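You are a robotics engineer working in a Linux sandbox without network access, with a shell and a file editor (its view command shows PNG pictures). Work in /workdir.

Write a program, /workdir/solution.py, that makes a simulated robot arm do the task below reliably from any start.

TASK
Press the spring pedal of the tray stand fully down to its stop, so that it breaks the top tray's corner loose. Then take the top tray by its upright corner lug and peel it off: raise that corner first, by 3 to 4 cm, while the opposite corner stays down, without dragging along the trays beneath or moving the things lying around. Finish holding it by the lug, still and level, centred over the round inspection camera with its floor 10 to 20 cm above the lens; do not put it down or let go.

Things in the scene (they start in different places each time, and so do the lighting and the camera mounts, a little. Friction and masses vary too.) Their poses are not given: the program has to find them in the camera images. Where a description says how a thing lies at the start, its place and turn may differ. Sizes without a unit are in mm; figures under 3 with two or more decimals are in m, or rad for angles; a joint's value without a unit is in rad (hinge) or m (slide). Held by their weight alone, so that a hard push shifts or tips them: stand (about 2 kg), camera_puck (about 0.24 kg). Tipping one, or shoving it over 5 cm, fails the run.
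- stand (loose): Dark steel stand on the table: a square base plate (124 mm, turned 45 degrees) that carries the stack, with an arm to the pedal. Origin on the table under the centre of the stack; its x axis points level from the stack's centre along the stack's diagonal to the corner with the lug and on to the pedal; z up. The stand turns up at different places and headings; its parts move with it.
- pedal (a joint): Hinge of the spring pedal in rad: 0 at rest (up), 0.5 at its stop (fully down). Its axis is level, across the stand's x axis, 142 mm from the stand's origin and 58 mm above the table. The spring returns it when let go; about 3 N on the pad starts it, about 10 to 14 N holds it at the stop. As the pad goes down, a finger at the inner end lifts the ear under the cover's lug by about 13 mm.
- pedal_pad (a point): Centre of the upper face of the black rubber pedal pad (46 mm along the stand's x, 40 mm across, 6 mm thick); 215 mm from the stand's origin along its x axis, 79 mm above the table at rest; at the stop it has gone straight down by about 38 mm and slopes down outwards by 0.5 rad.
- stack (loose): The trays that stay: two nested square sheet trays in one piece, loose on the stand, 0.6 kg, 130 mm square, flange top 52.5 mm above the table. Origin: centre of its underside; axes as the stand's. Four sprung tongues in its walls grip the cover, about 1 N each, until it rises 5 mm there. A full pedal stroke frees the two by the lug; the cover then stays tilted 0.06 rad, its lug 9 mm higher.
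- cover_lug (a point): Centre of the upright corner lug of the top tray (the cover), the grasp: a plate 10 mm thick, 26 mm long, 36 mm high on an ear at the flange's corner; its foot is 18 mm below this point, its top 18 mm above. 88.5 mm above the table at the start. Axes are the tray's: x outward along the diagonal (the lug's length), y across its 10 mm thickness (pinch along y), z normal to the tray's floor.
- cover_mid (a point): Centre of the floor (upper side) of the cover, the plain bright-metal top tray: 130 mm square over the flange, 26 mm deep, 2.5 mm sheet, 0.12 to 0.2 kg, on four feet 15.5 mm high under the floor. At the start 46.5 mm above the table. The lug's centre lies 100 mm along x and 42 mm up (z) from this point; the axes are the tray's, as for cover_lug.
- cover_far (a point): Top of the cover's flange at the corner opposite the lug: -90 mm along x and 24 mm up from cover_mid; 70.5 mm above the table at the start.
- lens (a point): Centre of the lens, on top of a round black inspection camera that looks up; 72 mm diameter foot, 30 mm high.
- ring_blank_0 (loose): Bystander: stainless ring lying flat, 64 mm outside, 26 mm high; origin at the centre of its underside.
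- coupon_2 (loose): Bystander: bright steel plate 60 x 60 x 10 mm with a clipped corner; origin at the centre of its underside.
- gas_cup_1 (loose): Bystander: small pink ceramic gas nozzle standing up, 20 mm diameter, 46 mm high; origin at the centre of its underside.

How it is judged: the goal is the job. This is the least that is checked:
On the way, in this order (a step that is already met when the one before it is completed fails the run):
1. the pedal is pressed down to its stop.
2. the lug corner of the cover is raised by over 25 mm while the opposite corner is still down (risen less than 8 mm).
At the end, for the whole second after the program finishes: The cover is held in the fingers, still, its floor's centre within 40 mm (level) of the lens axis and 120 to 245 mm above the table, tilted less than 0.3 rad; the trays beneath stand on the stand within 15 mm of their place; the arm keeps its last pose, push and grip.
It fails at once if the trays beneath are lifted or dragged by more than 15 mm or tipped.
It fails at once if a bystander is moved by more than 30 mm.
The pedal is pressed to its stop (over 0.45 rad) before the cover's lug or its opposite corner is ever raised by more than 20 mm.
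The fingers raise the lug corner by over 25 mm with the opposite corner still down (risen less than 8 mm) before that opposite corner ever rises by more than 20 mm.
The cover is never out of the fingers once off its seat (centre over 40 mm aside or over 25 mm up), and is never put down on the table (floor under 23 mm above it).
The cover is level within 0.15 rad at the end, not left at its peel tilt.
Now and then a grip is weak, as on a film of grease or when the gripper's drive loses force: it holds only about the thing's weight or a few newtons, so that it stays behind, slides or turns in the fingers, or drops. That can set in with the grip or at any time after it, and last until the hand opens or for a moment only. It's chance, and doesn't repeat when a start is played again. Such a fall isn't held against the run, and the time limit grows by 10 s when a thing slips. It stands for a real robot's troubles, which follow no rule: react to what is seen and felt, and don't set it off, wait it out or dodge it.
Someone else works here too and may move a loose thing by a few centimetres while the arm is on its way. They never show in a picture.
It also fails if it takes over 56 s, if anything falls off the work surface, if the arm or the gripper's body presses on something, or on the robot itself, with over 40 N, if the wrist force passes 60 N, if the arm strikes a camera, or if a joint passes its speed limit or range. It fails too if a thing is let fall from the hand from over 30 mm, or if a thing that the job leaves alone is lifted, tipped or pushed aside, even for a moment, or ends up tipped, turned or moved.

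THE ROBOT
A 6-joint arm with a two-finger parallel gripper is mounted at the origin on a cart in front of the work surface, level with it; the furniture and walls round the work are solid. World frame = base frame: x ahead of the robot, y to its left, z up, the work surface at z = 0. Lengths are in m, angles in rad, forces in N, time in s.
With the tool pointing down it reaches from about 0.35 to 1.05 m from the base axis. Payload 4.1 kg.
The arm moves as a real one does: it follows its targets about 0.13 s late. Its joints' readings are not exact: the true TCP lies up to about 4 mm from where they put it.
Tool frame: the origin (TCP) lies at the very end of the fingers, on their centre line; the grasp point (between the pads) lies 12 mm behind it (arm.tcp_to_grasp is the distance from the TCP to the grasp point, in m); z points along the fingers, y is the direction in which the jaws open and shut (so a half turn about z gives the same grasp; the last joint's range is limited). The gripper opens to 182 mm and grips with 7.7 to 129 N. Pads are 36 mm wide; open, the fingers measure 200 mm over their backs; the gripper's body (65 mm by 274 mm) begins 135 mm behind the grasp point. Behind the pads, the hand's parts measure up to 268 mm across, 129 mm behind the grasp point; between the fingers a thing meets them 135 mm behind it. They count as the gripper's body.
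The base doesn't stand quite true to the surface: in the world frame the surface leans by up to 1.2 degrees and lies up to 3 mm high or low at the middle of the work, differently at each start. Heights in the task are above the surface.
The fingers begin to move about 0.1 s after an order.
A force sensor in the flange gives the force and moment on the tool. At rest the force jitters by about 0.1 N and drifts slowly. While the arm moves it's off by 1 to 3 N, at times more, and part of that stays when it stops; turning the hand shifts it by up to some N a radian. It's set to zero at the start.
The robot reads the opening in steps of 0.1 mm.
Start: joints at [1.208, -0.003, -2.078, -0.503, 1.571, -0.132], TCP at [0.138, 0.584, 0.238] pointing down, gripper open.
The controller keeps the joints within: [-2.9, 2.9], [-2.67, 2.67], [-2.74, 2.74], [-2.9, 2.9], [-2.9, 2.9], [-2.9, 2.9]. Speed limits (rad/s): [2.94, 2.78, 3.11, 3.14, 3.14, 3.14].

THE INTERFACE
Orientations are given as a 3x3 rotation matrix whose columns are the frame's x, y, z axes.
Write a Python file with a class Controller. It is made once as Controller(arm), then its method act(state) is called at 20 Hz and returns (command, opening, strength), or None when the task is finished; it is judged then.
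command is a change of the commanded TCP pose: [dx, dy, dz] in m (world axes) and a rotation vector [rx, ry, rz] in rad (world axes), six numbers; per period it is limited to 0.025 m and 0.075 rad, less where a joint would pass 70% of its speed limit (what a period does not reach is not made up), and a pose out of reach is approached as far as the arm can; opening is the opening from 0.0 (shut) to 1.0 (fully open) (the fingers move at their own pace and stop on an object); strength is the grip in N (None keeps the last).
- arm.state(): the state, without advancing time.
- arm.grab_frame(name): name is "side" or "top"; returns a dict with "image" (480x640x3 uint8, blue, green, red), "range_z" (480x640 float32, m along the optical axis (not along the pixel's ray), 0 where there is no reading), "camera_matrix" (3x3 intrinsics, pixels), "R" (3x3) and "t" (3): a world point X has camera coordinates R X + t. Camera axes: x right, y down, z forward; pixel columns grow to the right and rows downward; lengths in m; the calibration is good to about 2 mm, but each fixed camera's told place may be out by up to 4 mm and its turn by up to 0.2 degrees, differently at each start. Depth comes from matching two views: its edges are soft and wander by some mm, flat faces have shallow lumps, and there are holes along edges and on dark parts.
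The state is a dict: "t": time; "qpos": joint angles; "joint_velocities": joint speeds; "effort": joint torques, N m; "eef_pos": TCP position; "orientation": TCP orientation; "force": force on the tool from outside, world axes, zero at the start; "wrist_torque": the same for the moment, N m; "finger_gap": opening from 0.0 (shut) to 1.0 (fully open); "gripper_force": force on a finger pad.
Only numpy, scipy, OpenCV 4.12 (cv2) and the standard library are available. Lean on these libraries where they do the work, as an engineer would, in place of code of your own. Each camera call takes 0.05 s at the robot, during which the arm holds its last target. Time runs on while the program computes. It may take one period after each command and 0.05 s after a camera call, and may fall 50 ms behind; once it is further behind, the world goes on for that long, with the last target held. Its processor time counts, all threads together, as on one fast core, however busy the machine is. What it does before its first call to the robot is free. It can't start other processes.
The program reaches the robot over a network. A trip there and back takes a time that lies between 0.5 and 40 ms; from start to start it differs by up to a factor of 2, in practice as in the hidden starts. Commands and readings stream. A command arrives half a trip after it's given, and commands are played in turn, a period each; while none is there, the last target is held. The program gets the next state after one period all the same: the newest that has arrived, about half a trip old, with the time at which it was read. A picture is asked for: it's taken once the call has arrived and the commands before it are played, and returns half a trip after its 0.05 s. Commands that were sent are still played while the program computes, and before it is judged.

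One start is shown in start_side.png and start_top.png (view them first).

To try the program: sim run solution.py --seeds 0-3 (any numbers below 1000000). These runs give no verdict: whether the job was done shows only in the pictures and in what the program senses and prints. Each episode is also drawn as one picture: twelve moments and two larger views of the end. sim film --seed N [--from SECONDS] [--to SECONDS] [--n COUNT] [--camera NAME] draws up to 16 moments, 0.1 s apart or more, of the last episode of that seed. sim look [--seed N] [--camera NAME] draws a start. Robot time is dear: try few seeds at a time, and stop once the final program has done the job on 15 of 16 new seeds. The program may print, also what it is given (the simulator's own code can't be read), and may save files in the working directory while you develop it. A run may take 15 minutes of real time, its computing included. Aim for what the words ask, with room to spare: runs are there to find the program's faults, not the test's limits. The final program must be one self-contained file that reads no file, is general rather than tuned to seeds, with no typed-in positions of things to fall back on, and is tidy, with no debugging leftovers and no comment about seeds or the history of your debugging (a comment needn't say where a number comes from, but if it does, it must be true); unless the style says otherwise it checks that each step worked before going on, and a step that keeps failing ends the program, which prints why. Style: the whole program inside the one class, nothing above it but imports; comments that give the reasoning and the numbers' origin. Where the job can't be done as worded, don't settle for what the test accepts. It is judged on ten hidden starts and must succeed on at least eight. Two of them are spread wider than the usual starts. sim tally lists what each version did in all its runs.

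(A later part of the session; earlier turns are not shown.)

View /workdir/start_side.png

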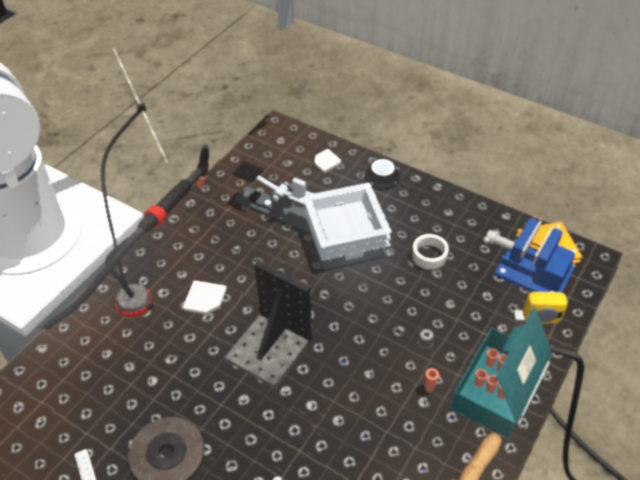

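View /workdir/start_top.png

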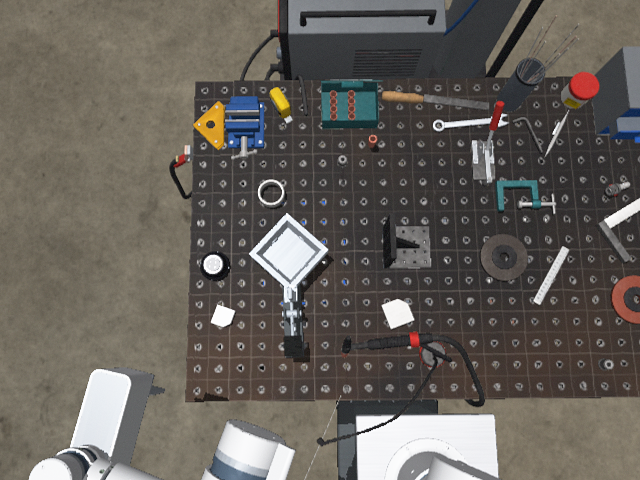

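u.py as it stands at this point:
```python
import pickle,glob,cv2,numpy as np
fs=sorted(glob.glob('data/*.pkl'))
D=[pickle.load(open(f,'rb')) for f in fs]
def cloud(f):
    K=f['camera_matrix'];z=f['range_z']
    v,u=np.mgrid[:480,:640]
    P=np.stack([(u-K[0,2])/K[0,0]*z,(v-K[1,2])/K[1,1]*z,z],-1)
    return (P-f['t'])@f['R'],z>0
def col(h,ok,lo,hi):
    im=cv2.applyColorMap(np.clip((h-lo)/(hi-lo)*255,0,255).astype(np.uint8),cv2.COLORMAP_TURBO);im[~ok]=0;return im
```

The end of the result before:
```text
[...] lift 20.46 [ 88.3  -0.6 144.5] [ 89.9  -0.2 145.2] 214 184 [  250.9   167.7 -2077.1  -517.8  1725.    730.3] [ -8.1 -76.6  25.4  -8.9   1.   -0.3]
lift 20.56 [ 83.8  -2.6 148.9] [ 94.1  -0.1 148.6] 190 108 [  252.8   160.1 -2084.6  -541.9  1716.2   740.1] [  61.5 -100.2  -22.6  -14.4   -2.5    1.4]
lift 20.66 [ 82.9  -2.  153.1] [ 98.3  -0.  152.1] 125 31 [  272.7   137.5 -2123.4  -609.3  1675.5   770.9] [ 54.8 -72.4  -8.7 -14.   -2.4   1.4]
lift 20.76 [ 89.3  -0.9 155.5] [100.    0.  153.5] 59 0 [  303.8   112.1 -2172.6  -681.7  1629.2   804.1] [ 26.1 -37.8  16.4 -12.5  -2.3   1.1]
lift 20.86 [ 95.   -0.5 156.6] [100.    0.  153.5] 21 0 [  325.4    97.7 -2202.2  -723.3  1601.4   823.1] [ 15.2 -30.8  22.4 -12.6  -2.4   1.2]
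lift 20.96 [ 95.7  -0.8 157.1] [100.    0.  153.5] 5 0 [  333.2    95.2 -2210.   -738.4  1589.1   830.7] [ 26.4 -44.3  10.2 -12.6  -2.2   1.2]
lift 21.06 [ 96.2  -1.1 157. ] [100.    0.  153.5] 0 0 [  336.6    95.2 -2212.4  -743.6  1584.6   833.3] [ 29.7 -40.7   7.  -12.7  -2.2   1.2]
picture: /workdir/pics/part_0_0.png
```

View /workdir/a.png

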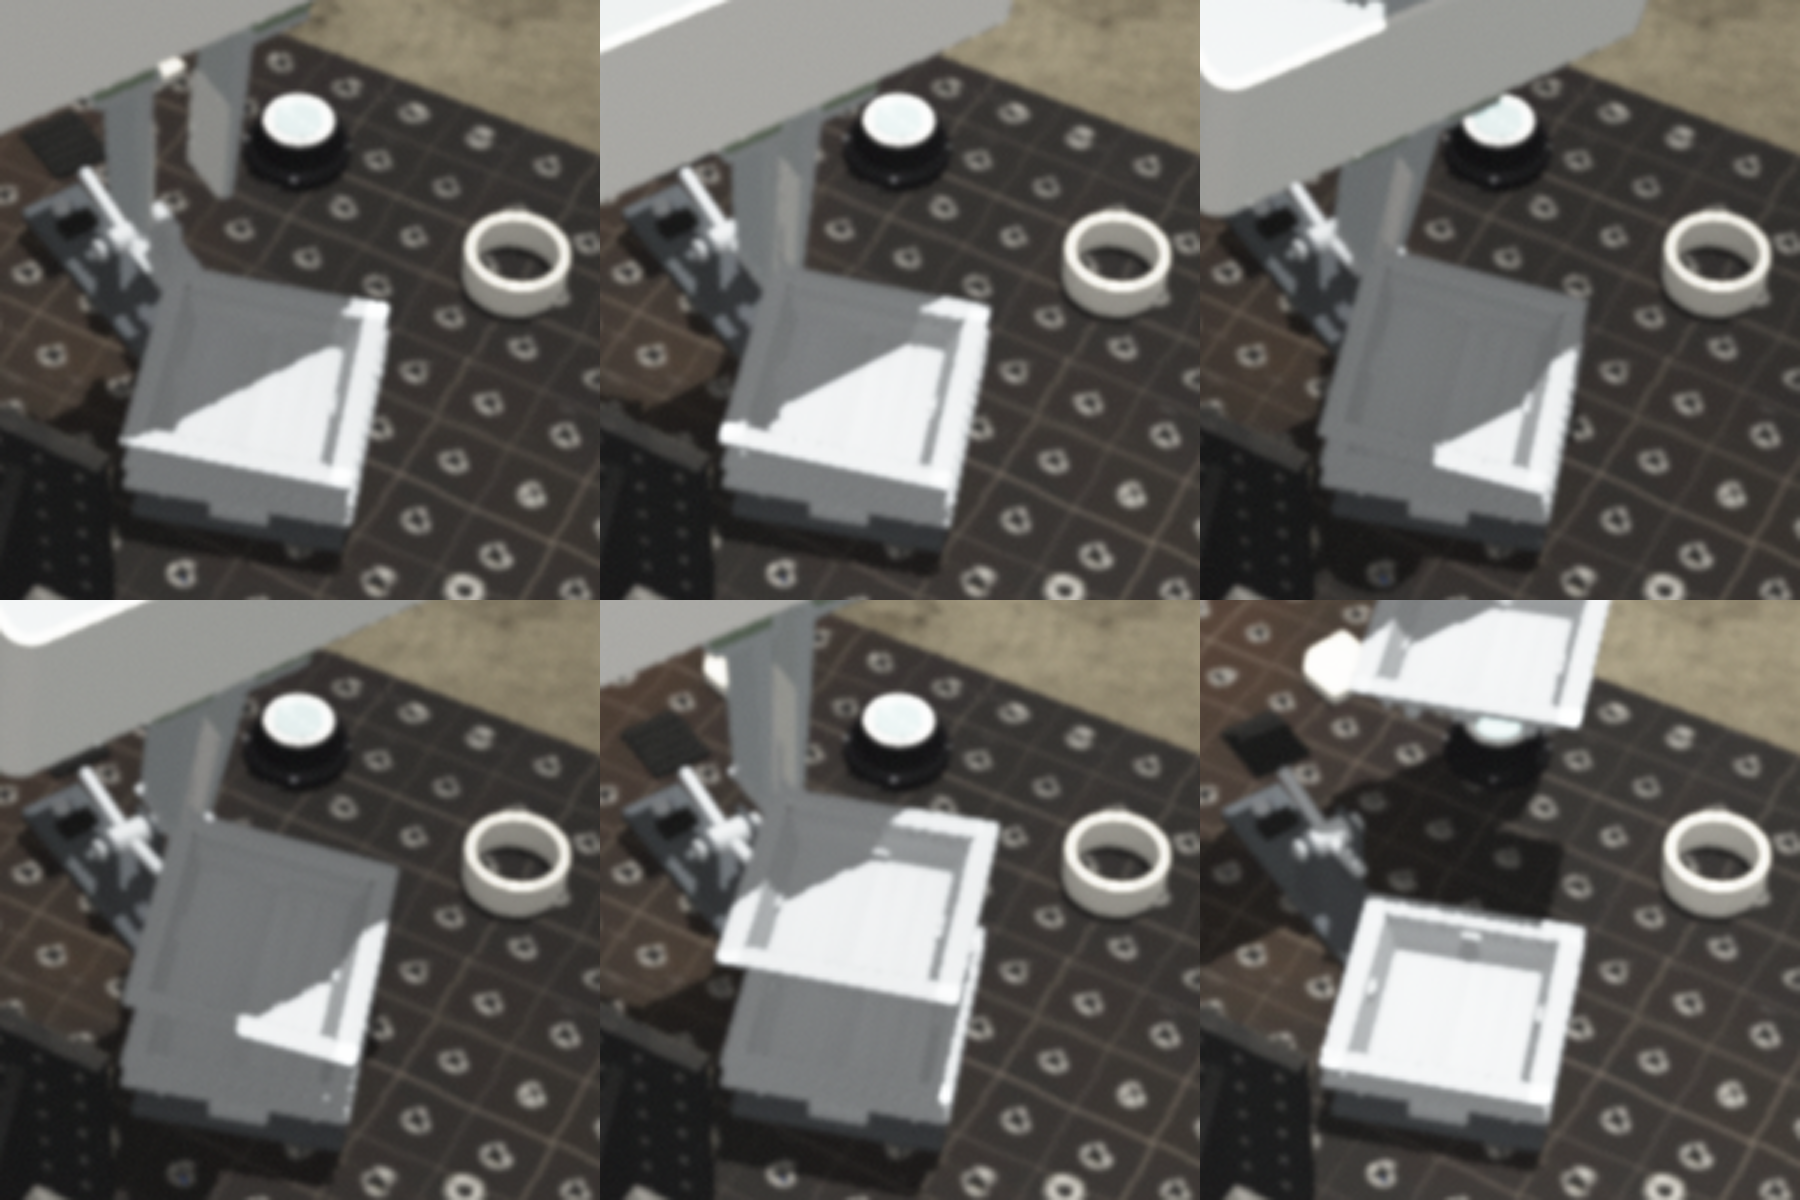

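```bash
cd /workdir; cat > solution.py <<'E'
import itertools

import cv2
import numpy as np
from numpy.linalg import inv, norm
from scipy.ndimage import distance_transform_edt, map_coordinates
from scipy.spatial.transform import Rotation


class Controller:
    """Press the pedal, peel the top tray off by its lug, hold it over the lens.

    The job is one generator (job) that yields once per control period.
    Poses are 4x4 matrices in the table frame, whose z is the height above the
    work surface; self.table takes them to the frame of the robot's readings.
    The cameras give every pose to some mm; touch on the pedal and on the lug
    then takes out what cameras and arm disagree by.
    """

    PERIOD = 0.05
    STROKE = 0.182                  # full opening of the gripper
    GRIP = 110.0                    # N; the cover's weight acts 0.1 m from the pinch

    # From the task's description: the stand's frame ...
    PAD_X, PAD_UP, PAD_DOWN = 0.215, 0.079, 0.041
    SEAT_Z = 0.0465                 # the cover's floor when seated
    STACK_Z = 0.0285                # the next tray's floor: flange 52.5 mm, less 24 mm
    LOOSE_TILT = 0.06               # the cover's tilt after a pedal stroke
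    FOOT_X = -0.05                  # it tilts about here: 9 mm / 0.06 behind the lug
    LENS_Z = 0.030
    # ... and the cover's frame (origin cover_mid).
    LUG = np.array([0.100, 0.0, 0.042])
    FAR = np.array([-0.090, 0.0, 0.024])
    LUG_THICKNESS = 0.010
    FLANGE_Z, FLANGE_HALF = 0.024, 0.065
    # Measured in rectified camera pictures.
    FLOOR_HALF, MOUTH_HALF = 0.044, 0.053
    EAR_END, EAR_HALF = 0.116, 0.015
    LIGHT_RADIUS = 0.023            # bright top of the inspection camera

    PEEL_RISE = 0.035               # middle of the 3 to 4 cm asked for
    HOLD_Z = LENS_Z + 0.13          # 10 to 20 cm asked for; low, so that a fall is short
    VOXEL = 0.002

    def __init__(self, arm):
        self.arm = arm
        self.build_tray_model()
        self.grasp_depth = arm.tcp_to_grasp
        self.state = arm.state()
        self.table = np.eye(4)
        self.sent = self.pose()     # commanded TCP pose so far, in the robot's frame
        self.target = self.sent
        self.opening, self.strength = self.STROKE, 30.0
        self.steps = self.job()

    def act(self, state):
        self.state = state
        try:
            next(self.steps)
        except StopIteration:
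            return None
        except RuntimeError as reason:
            print(f"Stopped at {state['t']:.1f} s: {reason}")
            return None
        command = np.concatenate(self.difference(self.sent, self.target))
        self.sent = self.target
        return command, self.opening / self.STROKE, self.strength

    def say(self, text):
        print(f"{self.state['t']:5.1f} s  {text}")

    # ------------------------------------------------------------ geometry

    @staticmethod
    def frame(position=(0, 0, 0), rotvec=(0, 0, 0)):
        pose = np.eye(4)
        pose[:3, :3] = Rotation.from_rotvec(rotvec).as_matrix()
        pose[:3, 3] = position
        return pose

    @staticmethod
    def apply(pose, points):
        return points @ pose[:3, :3].T + pose[:3, 3]

    @staticmethod
    def difference(a, b):
        """Shift and rotation vector that take pose a to pose b."""
        return b[:3, 3] - a[:3, 3], Rotation.from_matrix(b[:3, :3] @ a[:3, :3].T).as_rotvec()

    @staticmethod
    def heading(pose):
        return np.arctan2(pose[1, 0], pose[0, 0])

    @staticmethod
    def tilt(pose):
        return np.arccos(np.clip(pose[2, 2], -1, 1))

    def level(self, pose, height):
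        """The level pose with the same place and heading, at the given height."""
        return self.frame((*pose[:2, 3], height), (0, 0, self.heading(pose)))

    def pitched(self, pose, pivot, angle):
        """The pose turned about its y axis through pivot, so that its +x end rises."""
        return pose @ self.frame(pivot, (0, -angle, 0)) @ self.frame(-np.asarray(pivot))

    def seat(self, loose):
        """The cover's pose on the stack, before or after the pedal stroke."""
        foot = (self.FOOT_X, 0, self.STACK_Z - self.SEAT_Z)
        return self.pitched(self.stand @ self.frame((0, 0, self.SEAT_Z)), foot,
                            self.LOOSE_TILT if loose else 0.0)

    # ---------------------------------------------------------- tray model

    def build_tray_model(self):
        """Sample the cover's faces; tabulate the nearest sample for every voxel."""
        def span(low, high):
            return np.linspace(low, high, int((high - low) / 0.0012) + 2)

        def patch(xs, ys, zs):
            return np.stack(np.meshgrid(xs, ys, zs), -1).reshape(-1, 3)

        up = np.array([0.0, 0.0, 1.0])
        faces = [(patch(span(0.08, self.EAR_END), span(-self.EAR_HALF, self.EAR_HALF),
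                        [self.FLANGE_Z]), up),
                 (patch(span(0.087, 0.113), span(-0.005, 0.005), [0.060]), up),
                 (patch(span(0.087, 0.113), [-0.005, 0.005], span(self.FLANGE_Z, 0.060)),
                  np.array([0.0, 1.0, 0.0]))]
        # The square is four copies of one profile: floor, wall, flange.
        profile = np.array([(0, 0), (self.FLOOR_HALF, 0), (self.MOUTH_HALF, self.FLANGE_Z),
                            (self.FLANGE_HALF, self.FLANGE_Z)])
        rim, outward = [], []
        for side in range(4):
            turn = self.frame(rotvec=(0, 0, np.pi / 4 + side * np.pi / 2))[:3, :3]
            for a, b in itertools.pairwise(profile):
                length = norm(b - a)
                along = (b - a) / length
                rows = [patch([r], span(-r, r), [z])
                        for r, z in a + span(0, length)[:, None] * along]
                faces.append((np.vstack(rows) @ turn.T, turn @ (-along[1], 0, along[0])))
            rim.append(patch([self.FLANGE_HALF], np.linspace(-0.045, 0.045, 15),
                             [self.FLANGE_Z]) @ turn.T)
            outward.append(np.tile(turn[:, 0], (15, 1)))
        self.rim, self.rim_outward = np.vstack(rim), np.vstack(outward)
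        self.skin = np.vstack([points for points, _ in faces])
        self.skin_normals = np.vstack([np.tile(n, (len(points), 1)) for points, n in faces])

        self.grid_origin = self.skin.min(0) - 0.04
        cells = np.rint((self.skin - self.grid_origin) / self.VOXEL).astype(int)
        owner = np.full(cells.max(0) + 20, -1)
        owner[tuple(cells.T)] = np.arange(len(cells))
        nearest = distance_transform_edt(owner < 0, return_distances=False, return_indices=True)
        self.nearest = owner[tuple(nearest)]

    def from_skin(self, local):
        """For points in the cover's frame: offset from its surface, and the normal there."""
        cells = np.clip(np.rint((local - self.grid_origin) / self.VOXEL).astype(int),
                        0, np.array(self.nearest.shape) - 1)
        index = self.nearest[cells[..., 0], cells[..., 1], cells[..., 2]]
        return local - self.skin[index], self.skin_normals[index]

    # ------------------------------------------------------------- cameras

    def survey(self):
        """First look: set up the table frame and both cameras in it, find stand and lens."""
        frames = {name: self.arm.grab_frame(name) for name in ("top", "side")}
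        self.cameras, planes = {}, {}
        for name, shot in frames.items():
            rows, columns = np.indices(shot["range_z"].shape)
            pixels = np.stack([columns, rows, np.ones_like(rows)], -1)
            pose = self.frame(-shot["R"].T @ shot["t"])
            pose[:3, :3] = shot["R"].T
            camera = dict(K=shot["camera_matrix"], pose=pose, gain=1.0,
                          rays=(pixels @ inv(shot["camera_matrix"]).T).astype(np.float32))
            self.cameras[name] = camera
            planes[name] = self.fit_surface(self.view(name, shot)["cloud"][::5])

        # Depth gives the surface's lean well, but its height only to about 1 cm.  The
        # task puts that within 3 mm of zero at the middle of the work, i.e. at the stand.
        def to_table(slope, height):
            return self.frame((0, 0, height), (slope[1], -slope[0], 0))

        rough = to_table(planes["top"][:2], planes["top"][2])
        cloud = self.apply(inv(rough), self.view("top", frames["top"])["cloud"])
        stand = self.match_stand(cloud, np.radians(np.arange(0, 360, 6)))
        if stand is None:
            raise RuntimeError("the tray stand is not to be seen")
        slope = (planes["top"][:2] + planes["side"][:2]) / 2
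        self.table = to_table(slope, -slope @ stand[:2, 3])
        for name, camera in self.cameras.items():
            # Stretch each ray's depth so that the measured surface falls on the table.
            rays, origin = camera["rays"] @ camera["pose"][:3, :3].T, camera["pose"][:3, 3]
            true, seen = (np.array([*-p[:2], 1, -p[2]]) for p in
                          (np.r_[slope, self.table[2, 3]], planes[name]))
            camera["gain"] = ((true[:3] @ origin + true[3]) / (seen[:3] @ origin + seen[3])
                              * (rays @ seen[:3]) / (rays @ true[:3])).astype(np.float32)
            camera["pose"] = inv(self.table) @ camera["pose"]

        # Shift both cameras to agree on the cover.  The one overhead counts for more:
        # errors of height hardly move what it sees.
        self.stand = stand
        fits = {name: self.fit_cover([self.view(name, shot)], self.seat(False), seated=True)
                for name, shot in frames.items()}
        place = 0.7 * fits["top"][:3, 3] + 0.3 * fits["side"][:3, 3]
        for name, camera in self.cameras.items():
            camera["pose"] = self.frame(place - fits[name][:3, 3]) @ camera["pose"]
        self.stand = self.frame((*place[:2], 0), (0, 0, self.heading(fits["top"])))

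        self.first_views = [self.view(name, shot) for name, shot in frames.items()]
        if self.support(self.first_views, self.seat(False)) < 0.5:
            raise RuntimeError("what was taken for the stand does not carry the tray")
        # Things tall enough to meet the hand; the arm itself starts higher than 0.35 m
        # or at the fingers.
        cloud = self.first_views[0]["cloud"]
        self.obstacles = cloud[(cloud[:, 2] > 0.12) & (cloud[:, 2] < 0.35)
                               & (norm(cloud[:, :2] - place[:2], axis=1) < 0.45)
                               & (norm(cloud[:, :2] - self.pose()[:2, 3], axis=1) > 0.16)][::2]
        self.lens = self.find_lens(self.first_views)
        if self.lens is None:
            raise RuntimeError("the inspection camera is not to be seen")

    @staticmethod
    def fit_surface(cloud):
        """(a, b, c) of the work surface z = a x + b y + c, within the arm's reach."""
        reach = norm(cloud[:, :2], axis=1)
        cloud = cloud[(abs(cloud[:, 2]) < 0.035) & (reach > 0.3) & (reach < 0.9)]
        terms = np.c_[cloud[:, :2], np.ones(len(cloud))]
        keep = np.ones(len(cloud), bool)
        for band in (0.015, 0.010, 0.006, 0.005, 0.005):
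            plane = np.linalg.lstsq(terms[keep], cloud[keep, 2], rcond=None)[0]
            keep = abs(terms @ plane - cloud[:, 2]) < band
        return plane

    def view(self, name, shot):
        """A camera frame as smoothed depth, log brightness and points in the table frame."""
        camera = self.cameras[name]
        valid = shot["range_z"] > 0
        depth = cv2.medianBlur(shot["range_z"], 3) * camera["gain"] * valid
        # Soft edges leave points hanging between a thing and its background.
        kernel = np.ones((3, 3), np.uint8)
        solid = (depth > 0) & (cv2.morphologyEx(depth, cv2.MORPH_GRADIENT, kernel) < 0.025)
        points = self.apply(camera["pose"].astype(np.float32), camera["rays"] * depth[..., None])
        gray = cv2.cvtColor(shot["image"], cv2.COLOR_BGR2GRAY).astype(np.float32)
        return dict(K=camera["K"], pose=camera["pose"], depth=depth, solid=solid, points=points,
                    cloud=points[solid], shade=np.log(cv2.GaussianBlur(gray, (0, 0), 0.6) + 30))

    def look(self):
        return [self.view(name, self.arm.grab_frame(name)) for name in self.cameras]

    def project(self, view, points):
        """Pixels (column, row) and depths of table-frame points."""
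        local = self.apply(inv(view["pose"]), points)
        return (local @ view["K"].T)[..., :2] / local[..., 2:], local[..., 2]

    @staticmethod
    def sample(image, pixels, order=0):
        return map_coordinates(image, [pixels[..., 1], pixels[..., 0]], order=order)

    # ------------------------------------------------------ finding things

    def match_stand(self, cloud, headings):
        """Rough pose of the stand: match its outline from above, 4 to 11 cm high."""
        cell, size = 0.005, 200
        corner = np.array([0.1, -0.35])     # the map spans the reach that the top camera sees
        cloud = cloud[(cloud[:, 2] > 0.04) & (cloud[:, 2] < 0.11)]
        cells = ((cloud[:, :2] - corner) // cell).astype(int)
        cells = cells[((cells >= 0) & (cells < size)).all(1)]
        raised = np.zeros((size, size), np.float32)
        raised[tuple(cells.T)] = 1
        offsets = np.stack(np.meshgrid(*[np.arange(-48, 49) * cell] * 2, indexing="ij"), -1)
        best, found = 0.4, None             # a partly hidden stand still scores above this
        for heading in headings:
            x = offsets @ (np.cos(heading), np.sin(heading))
            y = abs(offsets @ (-np.sin(heading), np.cos(heading)))
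            square = (abs(x) + y) / np.sqrt(2)
            shape = np.select([square < self.FLANGE_HALF,
                               (x > 0) & (x < 0.16) & (y < self.EAR_HALF),
                               (abs(x - self.PAD_X) < 0.023) & (y < 0.02),
                               square < self.FLANGE_HALF + 0.016], [1, 1, 1, -1])
            score = cv2.filter2D(raised, -1, shape.astype(np.float32),
                                 borderType=cv2.BORDER_CONSTANT) / (shape > 0).sum()
            if score.max() > best:
                best = score.max()
                place = corner + (np.array(np.unravel_index(score.argmax(), score.shape)) + 0.5) * cell
                found = self.frame((*place, 0), (0, 0, heading))
        return found

    def surface_equations(self, poses, points, band, to_plane):
        """Normal equations that draw each of several cover poses to the points near it."""
        local = (points - poses[:, None, :3, 3]) @ poses[:, :3, :3]
        offset, normal = self.from_skin(local)
        distance = norm(offset, axis=-1)
        if not to_plane:
            normal = offset / (distance[..., None] + 1e-6)
        weight = np.maximum(1 - (distance / band) ** 2, 0) ** 2
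        jacobian = np.concatenate([normal, np.cross(local, normal)], -1)
        weighted = (jacobian * weight[..., None]).transpose(0, 2, 1)
        return (weighted @ jacobian, (weighted @ (offset * normal).sum(-1)[..., None])[..., 0],
                weight.sum(-1))

    def outline_equations(self, view, pose, reach):
        """Normal equations that draw the flange's rim to brightness edges within reach pixels."""
        def pixels(local):
            return self.project(view, self.apply(pose, local))

        rim, depth = pixels(self.rim)
        across = pixels(self.rim + 0.001 * self.rim_outward)[0] - rim
        across /= norm(across, axis=1, keepdims=True)
        # Only where the rim is in sight and stands out against something farther off.
        inner, outer = (self.sample(view["depth"], rim + k * across) for k in (-4, 5))
        clear = (abs(inner - depth) < 0.025) & ((outer == 0) | (outer > depth + 0.025))
        steps = np.arange(-reach, reach + 0.01, 0.2)
        line = rim[:, None] + steps[:, None] * across[:, None]
        drop = (self.sample(view["shade"], line - 0.8 * across[:, None], 1)
                - self.sample(view["shade"], line + 0.8 * across[:, None], 1))
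        miss = steps[drop.argmax(1)]
        weight = (clear & (drop.max(1) > 0.12) & (abs(miss) < reach - 0.1)) / (1 + miss ** 2)
        moves = [self.frame(*np.split(twist, 2)) for twist in 1e-4 * np.eye(6)]
        jacobian = np.stack([((pixels(self.apply(m, self.rim))[0] - rim) * across).sum(1) / 1e-4
                             for m in moves], 1)
        return (jacobian.T * weight) @ jacobian, (jacobian.T * weight) @ miss

    def fit_cover(self, views, guess, seated=False):
        """Refine the cover's pose on depth and outline.  Seated, it only shifts and turns."""
        cloud = np.vstack([view["cloud"] for view in views])
        cloud = cloud[norm(cloud - guess[:3, 3], axis=1) < 0.13][::3]
        free = [0, 1, 5] if seated else list(range(6))
        damping = np.diag([1, 1, 1, 0.01, 0.01, 0.01])
        pose = guess
        for band, reach in [(0.015, 0)] * 4 + [(0.010, 4)] * 4 + [(0.008, 2.5)] * 4:
            lhs, rhs, _ = (term[0] for term in
                           self.surface_equations(pose[None], cloud, band, True))
            for view in views if reach else ():
                # A pixel is about 2 mm; a rim point is worth some 15 points of lumpy depth.
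                more = self.outline_equations(view, pose, reach)
                lhs, rhs = lhs + 15 * 0.002 ** 2 * more[0], rhs + 15 * 0.002 ** 2 * more[1]
            twist = np.zeros(6)
            twist[free] = np.linalg.solve((lhs + damping)[np.ix_(free, free)], rhs[free])
            pose = pose @ self.frame(twist[:3], twist[3:])
        return pose

    def support(self, views, pose):
        """Share of the cover's upward faces, as far as in sight, that depth confirms."""
        faces = self.apply(pose, self.skin[self.skin_normals[:, 2] > 0.99][::20])
        confirmed = seen = 0
        for view in views:
            pixels, depth = self.project(view, faces)
            measured = self.sample(view["depth"], pixels)
            confirmed += (abs(measured - depth) < 0.011).sum()
            seen += (measured > depth - 0.035).sum()
        return confirmed / max(seen, 0.3 * len(faces))

    def search_cover(self, views, guesses, points):
        """The best of many guessed poses after drawing each to the points."""
        points = points[::len(points) // 350 + 1]
        poses = np.array(guesses)
        damping = np.diag([1, 1, 1, 0.005, 0.005, 0.005])
        for band in np.geomspace(0.04, 0.008, 24):
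            lhs, rhs, score = self.surface_equations(poses, points, band, band < 0.015)
            twists = np.linalg.solve(lhs + damping, rhs[..., None])[..., 0]
            moves = np.tile(np.eye(4), (len(poses), 1, 1))
            moves[:, :3, :3] = Rotation.from_rotvec(twists[:, 3:]).as_matrix()
            moves[:, :3, 3] = twists[:, :3]
            poses = (poses @ moves)[np.argsort(-score)[:max(12, int(0.9 * len(poses)))]]
        score = self.surface_equations(poses, points, 0.008, True)[2]
        best = np.argmax(score * [self.support(views, pose) for pose in poses])
        return self.fit_cover(views, poses[best])

    def find_lens(self, views):
        """The lens as a bright disc in a dark ring, 30 mm up; None if not in sight."""
        cell = 0.002
        span = np.arange(-0.36, 0.36, cell)
        grid = np.stack(np.meshgrid(span + self.stand[0, 3], span + self.stand[1, 3],
                                    [self.LENS_Z], indexing="ij"), -1)[:, :, 0]
        radius = np.hypot(*np.mgrid[-17:18, -17:18]) * cell
        core, disc = radius < 0.012, radius < self.LIGHT_RADIUS
        ring = (radius > self.LIGHT_RADIUS + 0.002) & (radius < 0.033)
        best, found = 0.6, None             # least contrast, in log brightness
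        for view in views:
            pixels = self.project(view, grid)[0].astype(np.float32)
            shade, depth, height = (cv2.remap(image, pixels, None, cv2.INTER_NEAREST) for image in
                                    (view["shade"], view["depth"], view["points"][..., 2].copy()))
            # Leave out whatever stands in front of that level, with its soft edge.
            hidden = ((depth > 0) & (height > self.LENS_Z + 0.015)).astype(np.uint8)
            free = ((depth > 0) & (cv2.dilate(hidden, np.ones((7, 7))) == 0)).astype(np.float32)

            def mean(image, shape):
                kernel = (shape / shape.sum()).astype(np.float32)
                share = cv2.filter2D(free, -1, kernel)
                total = cv2.filter2D(np.float32(image * free), -1, kernel)
                return np.where(share > 0.4, total / np.maximum(share, 0.4), np.nan)

            score = np.minimum(mean(shade, disc), mean(shade, core)) - mean(shade, ring)
            score[~(abs(mean(height, core) - self.LENS_Z) < 0.012) | np.isnan(score)] = 0
            if score.max() > best:
                best = score.max()
                found = grid[np.unravel_index(score.argmax(), score.shape)]
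        return found

    def track_lens(self, views):
        """Follow the lens if it is in sight; while it is hidden, its last place stands."""
        lens = self.find_lens(views)
        if lens is not None and norm(lens - self.lens) > 0.006:
            self.lens = lens
            self.say(f"lens now at {lens[:2].round(3)}")

    def track_stand(self, views, loose):
        """Look for the stand under its cover again; True if someone has moved it."""
        expected = self.seat(loose)
        cover = self.fit_cover(views, expected, seated=True)
        if self.support(views, cover) < 0.6 or norm(cover[:3, 3] - expected[:3, 3]) > 0.005:
            rough = self.match_stand(np.vstack([view["cloud"] for view in views]),
                                     self.heading(self.stand) + np.linspace(-0.6, 0.6, 13))
            if rough is not None:
                other = self.fit_cover(views, rough @ inv(self.stand) @ expected, seated=True)
                cover = max(cover, other, key=lambda pose: self.support(views, pose))
        if self.support(views, cover) < 0.5:
            raise RuntimeError("the stand with its cover is no longer to be seen")
        stand = self.level(cover @ inv(expected) @ self.stand, 0)
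        shift, turn = self.difference(self.stand, stand)
        moved = norm(shift) > 0.005 or norm(turn) > 0.05    # beyond the fit's scatter
        if moved:
            self.stand = stand
            self.say(f"stand moved by {norm(shift) * 1000:.0f} mm, {turn[2]:.2f} rad")
        return moved

    def find_held_cover(self, views, grip):
        """The cover's pose in the hand, wherever it has turned to about the pinch."""
        expected = self.pose() @ grip
        cover = self.fit_cover(views, expected)
        if self.support(views, cover) < 0.7 or norm(self.difference(expected, cover)[1]) > 0.07:
            guesses = [self.pitched(expected, self.LUG, angle) for angle in np.arange(-0.2, 1.3, 0.1)]
            cover = self.search_cover(views, guesses, self.loose_points(views, expected, 0.17))
        in_fingers = norm(self.apply(cover, self.LUG) - self.apply(expected, self.LUG)) < 0.035
        return cover if in_fingers and self.support(views, cover) > 0.5 else None

    def loose_points(self, views, around, radius):
        """Points that may be the cover: not table, stack, hand or things seen at the start."""
        clouds = []
        for view, first in zip(views, self.first_views):
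            over_stack = norm(view["points"][..., :2] - self.stand[:2, 3], axis=-1) < 0.12
            new = abs(view["depth"] - first["depth"]) > 0.010
            clouds.append(view["points"][view["solid"] & (new | over_stack)])
        cloud = np.vstack(clouds)
        cloud = cloud[(cloud[:, 2] > 0.010) & (norm(cloud - around[:3, 3], axis=1) < radius)]
        local = self.apply(inv(self.stand @ self.frame((0, 0, self.STACK_Z))), cloud)
        on_stack = ((abs(local[:, :2]).sum(1) < 0.1) & (local[:, 2] < self.FLANGE_Z + 0.004)
                    & ((local[:, 2] < 0.007) | (abs(local[:, :2]).sum(1) > 0.062)))
        return cloud[~on_stack & (self.hand_distance(self.pose(), cloud) > 0.012)]

    def find_fallen_cover(self, views, last):
        """The cover's pose after it has left the fingers, upright, somewhere under last."""
        points = self.loose_points(views, self.level(last, 0.04), 0.28)
        points = points[points[:, 2] < 0.19]
        if len(points) < 200:
            return None
        guesses = []
        for centre in points[np.linspace(0, len(points) - 1, 16).astype(int)]:
            patch = points[norm(points - centre, axis=1) < 0.09]
            middle = patch.mean(0)
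            normal = np.linalg.svd(patch - middle, full_matrices=False)[2][2]
            lean = Rotation.align_vectors([normal * np.sign(normal[2])], [(0, 0, 1)])[0]
            lying = self.frame(middle, lean.as_rotvec())
            guesses += [lying @ self.frame((0, 0, -0.01), (0, 0, self.heading(last) + turn))
                        for turn in np.radians([-30, 0, 30])]
        cover = self.search_cover(views, guesses, points)
        # The square fits four ways: the lug's corner is the one with something standing on it.
        cloud = np.vstack([view["cloud"] for view in views])

        def lug_evidence(pose):
            local = self.apply(inv(pose), cloud) - self.LUG
            return (abs(local) < (0.016, 0.016, 0.022)).all(1).sum()

        cover = max((cover @ self.frame(rotvec=(0, 0, k * np.pi / 2)) for k in range(4)),
                    key=lug_evidence)
        return cover if self.support(views, cover) > 0.5 and lug_evidence(cover) > 20 else None

    def hand_distance(self, pose, points):
        """Distance of points from the hand with its fingers nearly shut."""
        local = self.apply(inv(pose), points)
        # Half sizes across, and where each part begins behind the TCP (from the task;
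        # the wrist's size is judged from pictures).  Each counts as running on backwards,
        # which also covers the way in along the fingers.
        parts = (((0.018, 0.031), 0.0), ((0.033, 0.137), 0.140), ((0.055, 0.055), 0.22))
        return np.min([norm(np.maximum(np.c_[abs(local[:, :2]) - half, local[:, 2] + start], 0),
                            axis=1) for half, start in parts], axis=0)

    def clearance(self, pose):
        """Room between the hand and the tall things, whose thin tops depth cuts short."""
        points = np.vstack([self.obstacles, self.obstacles + (0, 0, 0.025)])
        return self.hand_distance(pose, points).min(initial=1.0)

    # -------------------------------------------------------------- motion

    def pose(self):
        """Measured TCP pose."""
        pose = self.frame(self.state["eef_pos"])
        pose[:3, :3] = self.state["orientation"]
        return inv(self.table) @ pose

    def commanded(self):
        return inv(self.table) @ self.target

    def command(self, pose):
        self.target = self.table @ pose

    def gap(self):
        return self.state["finger_gap"] * self.STROKE

    def wait(self, seconds):
        for _ in range(round(seconds / self.PERIOD)):
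            yield

    def tare(self, key="force"):
        """The sensor's zero wanders with every move, so it is taken anew before each touch."""
        readings = []
        for _ in range(4):
            yield
            readings.append(self.state[key])
        return np.mean(readings, axis=0)

    def move(self, goal, speed=0.25, turn_rate=0.8, stop=None):
        """Move straight, with smooth start and end; False if stop() cut it short."""
        start = self.commanded()
        shift, turn = self.difference(start, goal)
        duration = max(np.pi / 2 * max(norm(shift) / speed, norm(turn) / turn_rate), 0.4)
        count = int(np.ceil(duration / self.PERIOD))
        for share in 0.5 - 0.5 * np.cos(np.pi * np.arange(1, count + 1) / count):
            if stop and stop():
                return False
            pose = self.frame(start[:3, 3] + share * shift, share * turn)
            pose[:3, :3] = pose[:3, :3] @ start[:3, :3]
            self.command(pose)
            yield
        return True

    def settle(self):
        """Wait for the arm to reach its target; joint friction makes the last mm slow."""
        for period in range(20):
            yield
            error = norm(self.difference(self.pose(), self.commanded())[0])
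            if period >= 3 and error < 0.0015:
                return
        if error > 0.012:
            raise RuntimeError("the arm does not reach its target")

    def hand_down(self, pose):
        """Tool pose along -z of pose: of the two alike, the one nearer joint 6's middle."""
        # Pointing down, the tool's heading is joint 1 less joint 6.
        flipped = pose[:2, 0] @ pose[:2, 3] < 0
        return pose @ self.frame(rotvec=(0, np.pi, 0) if flipped else (np.pi, 0, 0))

    def back_off(self, pose, distance):
        return pose @ self.frame((0, 0, -distance))

    # --------------------------------------------------------------- pedal

    def plan_press(self):
        """Tool pose that touches the pad at rest, and how far its edge lies below the TCP.

        Leaning the hand in toward the stack makes the fingertips' inner edge the contact
        throughout the stroke.  Lean and turn are chosen to keep the wide hand off the
        tall things next to the pedal.
        """
        corners = np.array([(x, y, 0) for x in (-0.018, 0.018) for y in (-0.009, 0.009)])
        plans = []
        for lean, turn in itertools.product((0.15, 0.25, 0.35, 0.45), np.arange(-0.8, 0.81, 0.2)):
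            hand = self.frame(rotvec=(0, -lean, 0)) @ self.frame(rotvec=(0, 0, turn))
            tips = self.apply(hand, corners)
            inner = tips[np.argsort(tips[:, 0])[:2]]
            # An edge that lies askew touches with its innermost corner.
            contact = inner[0] if abs(turn) > 0.01 else inner.mean(0)
            place = (self.PAD_X, 0, self.PAD_UP) - contact * (1, 0.6, 1)
            pose = self.hand_down(self.stand @ self.frame(place) @ hand)
            room = min(self.clearance(self.frame((0, 0, dz)) @ pose)
                       for dz in (0.02, self.PAD_DOWN - self.PAD_UP))
            plans.append((min(room, 0.04) - 0.01 * abs(turn) - 0.02 * lean, room, pose))
        _, room, pose = max(plans, key=lambda plan: plan[0])
        if room < 0.005:
            raise RuntimeError("no room for the hand at the pedal")
        return pose

    def press_pedal(self):
        self.opening = 0.0
        for _ in range(4):
            touch = self.plan_press()
            hover = self.frame((0, 0, 0.025)) @ touch
            if norm(self.pose()[:3, 3] - hover[:3, 3]) > 0.15:
                yield from self.move(self.back_off(hover, 0.15), 0.35, 1.2)
            yield from self.move(hover, 0.2)
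            yield from self.settle()
            if self.track_stand(self.look(), loose=False):
                yield from self.move(self.back_off(hover, 0.05))
                continue
            pressed = yield from self.stroke_pedal(touch)
            yield from self.move(hover, 0.12)
            if pressed:
                return
            self.say("the pedal did not reach its stop")
            yield from self.move(self.back_off(hover, 0.05))
            yield from self.settle()
            self.track_stand(self.look(), loose=False)
        raise RuntimeError("could not press the pedal to its stop")

    def stroke_pedal(self, touch):
        """Push straight down; True if a hard stop is felt where the stroke should end."""
        zero = yield from self.tare()
        stroke = self.PAD_UP - self.PAD_DOWN
        while True:
            past_stop = touch[2, 3] - stroke - self.pose()[2, 3]
            # The spring takes up to 14 N, so 24 N is the stop.  The arm is stiff (some
            # 12 N/mm) and late, hence the creep over the last part.
            creeping = past_stop > -0.014
            if self.state["force"][2] - zero[2] > (24 if creeping else 18) or past_stop > 0.012:
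                break
            self.command(self.frame((0, 0, -(0.008 if creeping else 0.025) * self.PERIOD))
                         @ self.commanded())
            yield
        yield from self.wait(0.3)
        if abs(past_stop) > 0.012 or self.state["force"][2] - zero[2] < 20:
            return False
        # The stop's height is known, so most of the rest is the arm's error in height
        # (the remainder comes from where on the sloping pad the fingers are).
        self.table = self.table @ self.frame((0, 0, -0.7 * (past_stop - 0.001)))
        self.say(f"pedal at its stop, {-past_stop * 1000:+.1f} mm from where expected")
        return True

    # --------------------------------------------------------------- cover

    def grasp_pose(self, cover):
        """Pads on the lug, 2 mm above its centre: the tips stay 8 mm off the ear."""
        return self.hand_down(cover @ self.frame(self.LUG + (0, 0, 0.002 - self.grasp_depth)))

    def reach_lug(self, cover):
        """Bring the open fingers 2 cm above the lug's top."""
        grasp = self.grasp_pose(cover)
        if self.tilt(cover) > 0.9 or self.clearance(grasp) < 0.005:
            raise RuntimeError("the lug lies where the hand cannot take it")
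        above = self.back_off(grasp, 0.048)
        here = self.commanded()
        if here[2, 3] < above[2, 3]:
            yield from self.move(self.back_off(here, above[2, 3] - here[2, 3]))
        self.opening, self.strength = 0.042, 30.0
        yield from self.move(above, 0.2)
        yield from self.settle()

    def grip_lug(self, cover):
        """Go down round the lug, centre on it by touch and grip; True if it is held."""
        grasp = self.grasp_pose(cover)
        zero = yield from self.tare()
        if not (yield from self.move(grasp, 0.05,
                                     stop=lambda: norm(self.state["force"] - zero) > 8)):
            self.say("the fingers met something on the way down")
            return False
        yield from self.settle()

        # Close slowly until one finger touches, then move over, so that the grip does
        # not drag the trays.  The wrist's moment shows the touch better than its force:
        # 0.2 N m is about 0.7 N at the fingertips.
        zero = yield from self.tare("wrist_torque")
        while self.gap() > self.LUG_THICKNESS + 0.002 and self.opening > 0:
            self.opening = max(self.opening - 0.0012, 0.0)
            yield
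            moment = (self.state["wrist_torque"] - zero) @ self.state["orientation"][:, 0]
            if abs(moment) > 0.2:
                self.opening = self.gap()
                aside = -np.sign(moment) * (self.gap() - self.LUG_THICKNESS) / 2
                self.table = self.table @ self.frame(aside * grasp[:3, 1])
                self.say(f"lug felt {aside * 1000:+.1f} mm aside")
                yield from self.move(grasp)
                yield from self.settle()
                break
        self.opening = 0.0
        yield from self.wait(0.3)
        self.strength = self.GRIP
        yield from self.wait(0.3)
        return self.holding() and self.state["gripper_force"] > self.GRIP / 2

    def holding(self):
        return abs(self.gap() - self.LUG_THICKNESS) < 0.004

    def lost(self):
        return not self.holding()

    def release(self):
        """Open the fingers and draw them back clear of the lug."""
        self.opening, self.strength = 0.042, 30.0
        yield from self.wait(0.4)
        yield from self.move(self.back_off(self.commanded(), 0.05), 0.12)

    def peel(self, grip):
        """Raise the lug while the far corner stays down; True if the cover came along."""
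        start = self.pose() @ grip
        rise = self.PEEL_RISE - (self.apply(start, self.LUG)[2] - self.SEAT_Z - self.LUG[2])
        # Turn about the far bottom corner of the wall, which is still inside the next
        # tray.  Easing the far foot by 2 mm first keeps it from being ground into the
        # stack; the far corner, which lies beyond the pivot, sinks by as much again.
        pivot, ease = (-0.068, 0, 0), 0.002
        angle = max(rise - ease, 0) / (self.LUG[0] - pivot[0])
        shares = np.r_[np.zeros(4), 0.5 - 0.5 * np.cos(np.linspace(0, np.pi, 44)), np.ones(6)]
        path = [self.frame((0, 0, ease * min(1, (i + 1) / 6)))
                @ self.pitched(start, pivot, angle * share) @ inv(grip)
                for i, share in enumerate(shares)]
        # Joints that reverse stick for a while, which puts the hand some mm off its path:
        # integrate the error against the path as it was three periods (the lag) ago.
        trim = self.commanded()[:3, 3] - self.pose()[:3, 3]
        for i, pose in enumerate(path):
            if self.lost():
                return False
            error = path[max(i - 3, 0)][:3, 3] - self.pose()[:3, 3]
            trim = np.clip(trim + 0.15 * error, -0.008, 0.008)
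            self.command(self.frame(trim) @ pose)
            yield
        cover = self.find_held_cover(self.look(), grip)
        if cover is None:
            return False
        lug, far = (self.apply(cover, p)[2] - self.SEAT_Z - p[2] for p in (self.LUG, self.FAR))
        self.say(f"peeled: lug seen {lug * 1000:.0f} mm up, far corner {far * 1000:.0f} mm")
        return lug > 0.026 and self.holding()

    def carry(self, grip, cover, speed):
        """Move the held cover to a pose; False if it leaves the fingers."""
        return (yield from self.move(cover @ inv(grip), speed, 0.4, stop=self.lost))

    def present(self, grip):
        """Lift the cover clear and hold it level over the lens; False if it is lost."""
        # Straight up until the feet are out of the stack, then level above the pedal's height.
        cover = self.pose() @ grip
        if not (yield from self.carry(grip, self.frame((0, 0, 0.035)) @ cover, 0.06)):
            return False
        goal = self.level(cover, max(0.11, cover[2, 3] + 0.04))
        over_lens = False
        for _ in range(8):
            if not (yield from self.carry(grip, goal, 0.15)):
                return False
            yield from self.settle()
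            views = self.look()
            self.track_lens(views)
            cover = self.find_held_cover(views, grip)
            if self.lost():
                return False
            if cover is None:
                raise RuntimeError("the cover is in the fingers but cannot be made out")
            # It can only turn about the pinch; less than 0.05 rad is the fit's scatter.
            turned = self.difference(self.pose() @ grip, cover)[1] @ cover[:3, 1]
            aside = norm(cover[:2, 3] - self.lens[:2])
            self.say(f"cover seen {aside * 1000:.0f} mm from the lens axis, "
                     f"{(cover[2, 3] - self.LENS_Z) * 1000:.0f} mm above it, "
                     f"tilted {self.tilt(cover):.2f} rad")
            if abs(turned) > 0.05:
                self.say(f"it has turned {-turned:.2f} rad in the fingers")
                grip = inv(self.pose()) @ cover
                goal = self.level(cover, goal[2, 3])
            elif over_lens and aside < 0.015:
                return True
            else:
                grip[:3, 3] = (inv(self.pose()) @ cover)[:3, 3]
                goal = self.frame((*self.lens[:2], self.HOLD_Z), (0, 0, self.heading(goal)))
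                over_lens = True
        raise RuntimeError("the cover does not stay level over the lens")

    def recover(self, last):
        """Get the hand out of the cameras' way and find where the cover has come to rest."""
        yield from self.release()
        lookout = self.level(last, 0.25) @ self.frame((0.17, 0, 0))
        yield from self.move(self.hand_down(lookout), 0.3)
        yield from self.settle()
        for _ in range(3):
            views = self.look()
            cover = self.find_fallen_cover(views, last)
            if cover is not None:
                self.track_lens(views)
                self.say(f"cover found at {cover[:3, 3].round(3)}, tilted {self.tilt(cover):.2f} rad")
                return cover
            yield from self.wait(0.3)
        raise RuntimeError("the cover is lost, or does not lie with its lug up")

    def job(self):
        self.survey()
        self.say(f"stand at {self.stand[:2, 3].round(3)}, heading {self.heading(self.stand):.2f}; "
                 f"lens at {self.lens[:2].round(3)}")
        yield from self.press_pedal()

        for _ in range(3):
            cover = self.seat(loose=True)
            yield from self.reach_lug(cover)
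            views = self.look()
            self.track_lens(views)
            if not self.track_stand(views, loose=True):
                break
        else:
            raise RuntimeError("the stand keeps moving")

        for _ in range(4):
            held = yield from self.grip_lug(cover)
            grip = inv(self.pose()) @ cover     # the cover's pose in the tool frame
            if held and norm(cover[:3, 3] - self.seat(loose=True)[:3, 3]) < 0.02:
                held = yield from self.peel(grip)
            if held and (yield from self.present(grip)):
                self.say("done")
                return
            self.say("the cover is not held as it should be; taking it anew")
            cover = yield from self.recover(self.pose() @ grip)
            yield from self.reach_lug(cover)
        raise RuntimeError("the cover keeps slipping from the fingers")
E
cat > t1.py <<'E'
from u import *
import time,solution,p1
np.set_printoptions(precision=3,suppress=True,linewidth=200)
class Arm:
    tcp_to_grasp=.0115
    def __init__(s,d):s.d=d;s.k=0
    def state(s):return s.d['state']
    def grab_frame(s,n):return s.d[n][s.k]
for i,d in enumerate(D):
    a=Arm(d);c=solution.Controller(a);t=time.process_time();c.survey();t=time.process_time()-t
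    f=d['top'][0];pl=p1.plane(f);p,_=p1.refine(f,np.r_[c.stand[:2,3],c.heading(c.stand)],pl)
    a.k=1;V=c.look();S=c.seat(False)
    out=[]
    for v in V:
        T=c.fit_cover([v],S@c.frame((.004,-.003,0),(.02,.03,.03)));sh,r=c.difference(S,T);out+=[(sh*1000).round(1),r.round(2),round(c.support([v],T),2)]
    P=c.plan_press();L=[c.find_lens([v]) for v in V]
    print(i,'%.2fs'%t,c.stand[:2,3],'%.3f'%(c.heading(c.stand)-p[2]),*out,c.lens[:2],[None if l is None else (l-c.lens)[:2] for l in L],'lean %.2f turn %.2f room %.3f'%(np.arccos(-P[2,2]),(c.heading(P)-c.heading(c.stand)+np.pi/2)%np.pi-np.pi/2,c.clearance(c.frame((0,0,-.038))@P)))
E
OMP_NUM_THREADS=1 OPENBLAS_NUM_THREADS=1 python3 t1.py
```

```text
0 1.30s [0.607 0.228] 0.007 [0.8 0.8 1.3] [ 0.01 -0.05  0.  ] 0.83 [-2.9 -0.4  1.4] [-0.    0.02  0.  ] 0.74 [0.513 0.458] [array([0., 0.]), array([-0.002, -0.002])] lean 0.25 turn 0.21 room 0.043
1 1.36s [0.573 0.341] 0.004 [-0.9  0.2  1.5] [-0.01  0.03 -0.  ] 0.82 [-0.6  0.9  2.9] [ 0.06 -0.    0.02] 0.68 [0.499 0.489] [array([0., 0.]), array([0., 0.])] lean 0.15 turn 0.20 room 0.056
2 1.13s [0.598 0.217] -0.008 [-1.2 -0.1  0.6] [ 0.    0.01 -0.01] 0.81 [ 2.   0.6 -0.5] [ 0.07 -0.02 -0.  ] 0.73 [0.518 0.455] [array([0., 0.]), array([ 0.   , -0.002])] lean 0.25 turn 0.21 room 0.043
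3 1.17s [0.557 0.261] -0.002 [ 0.2 -0.1 -1.2] [-0.02 -0.01  0.  ] 0.84 [-2.5 -0.1 -1.3] [ 0.01  0.04 -0.01] 0.76 [0.513 0.479] [array([0., 0.]), array([0.004, 0.   ])] lean 0.35 turn 0.42 room 0.055
4 1.12s [0.586 0.272] -0.003 [ 0.4 -0.7  0.3] [-0.03 -0.01 -0.  ] 0.86 [-4.4 -0.2 -1. ] [-0.02  0.05 -0.02] 0.82 [0.538 0.446] [array([0., 0.]), array([-0.002,  0.002])] lean 0.15 turn -0.00 room 0.056
5 1.12s [0.527 0.248] -0.007 [ 1.  -0.2  0.6] [-0.01 -0.04  0.  ] 0.83 [2.2 1.8 0.1] [ 0.05 -0.02  0.02] 0.76 [0.507 0.382] [array([0., 0.]), array([0., 0.])] lean 0.15 turn -0.61 room 0.042
6 1.26s [0.625 0.224] -0.013 [-0.9 -0.3  1.2] [-0.    0.03  0.01] 0.8 [-0.8  1.7  0.9] [0.01 0.03 0.02] 0.75 [0.447 0.36 ] [array([0., 0.]), array([0.002, 0.004])] lean 0.15 turn -0.00 room 0.041
7 1.21s [0.54  0.264] 0.009 [-0.2  0.4  0.1] [0.01 0.01 0.01] 0.83 [1.8 1.7 0.5] [ 0.06 -0.02 -0.01] 0.75 [0.484 0.474] [array([0., 0.]), array([ 0.   , -0.002])] lean 0.15 turn -0.61 room 0.054
8 1.19s [0.588 0.247] 0.015 [-1.   0.2  2.5] [ 0.01 -0.   -0.01] 0.8 [-1.6 -0.3  2.4] [ 0.06 -0.01 -0.03] 0.72 [0.532 0.383] [array([0., 0.]), array([0., 0.])] lean 0.25 turn 0.00 room 0.046
9 1.24s [0.58  0.234] 0.002 [-0.5  0.7 -0.1] [-0.02 -0.01 -0.  ] 0.85 [ 0.7 -0.6  1.3] [0.03 0.   0.01] 0.77 [0.496 0.338] [array([0., 0.]), array([0., 0.])] lean 0.25 turn 0.21 room 0.047
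10 1.21s [0.619 0.213] -0.007 [-0.1  0.1  1.3] [-0.   -0.02 -0.01] 0.86 [ 0.2  0.3 -0.7] [ 0.02  0.02 -0.  ] 0.83 [0.517 0.375] [array([0., 0.]), array([0., 0.])] lean 0.15 turn 0.20 room 0.055
11 1.20s [0.559 0.283] -0.001 [ 0.  -1.4  1.3] [-0.06 -0.01  0.  ] 0.84 [-0.6  0.2  1.1] [ 0.02  0.01 -0.  ] 0.72 [0.487 0.475] [array([0., 0.]), array([0.   , 0.002])] lean 0.15 turn -0.00 room 0.064
12 1.22s [0.527 0.32 ] 0.012 [-0.  -0.8  0.5] [-0.04  0.02 -0.01] 0.84 [ 2.1 -0.1  0.8] [-0.02 -0.04 -0.  ] 0.73 [0.489 0.494] [array([0., 0.]), array([0.002, 0.004])] lean 0.15 turn -0.00 room 0.060
13 1.27s [0.579 0.32 ] -0.003 [-1.   1.7  0.4] [0.07 0.06 0.01] 0.83 [0.9 4.3 0.9] [ 0.06 -0.01  0.  ] 0.7 [0.513 0.436] [array([0., 0.]), array([0.   , 0.006])] lean 0.15 turn -0.00 room 0.065
14 1.22s [0.612 0.279] -0.001 [ 0.1 -0.1  0.6] [-0.   -0.03 -0.  ] 0.86 [0.2 1.4 0.7] [ 0.06 -0.02 -0.04] 0.75 [0.488 0.349] [array([0., 0.]), array([0.004, 0.002])] lean 0.15 turn 0.00 room 0.056
15 1.19s [0.58  0.214] -0.006 [-0.4 -0.9 -0.8] [-0.02  0.01 -0.  ] 0.88 [-1.  -0.5  1.9] [-0.06  0.03 -0.02] 0.72 [0.53 0.35] [array([0., 0.]), array([0.   , 0.006])] lean 0.15 turn 0.61 room 0.057
```

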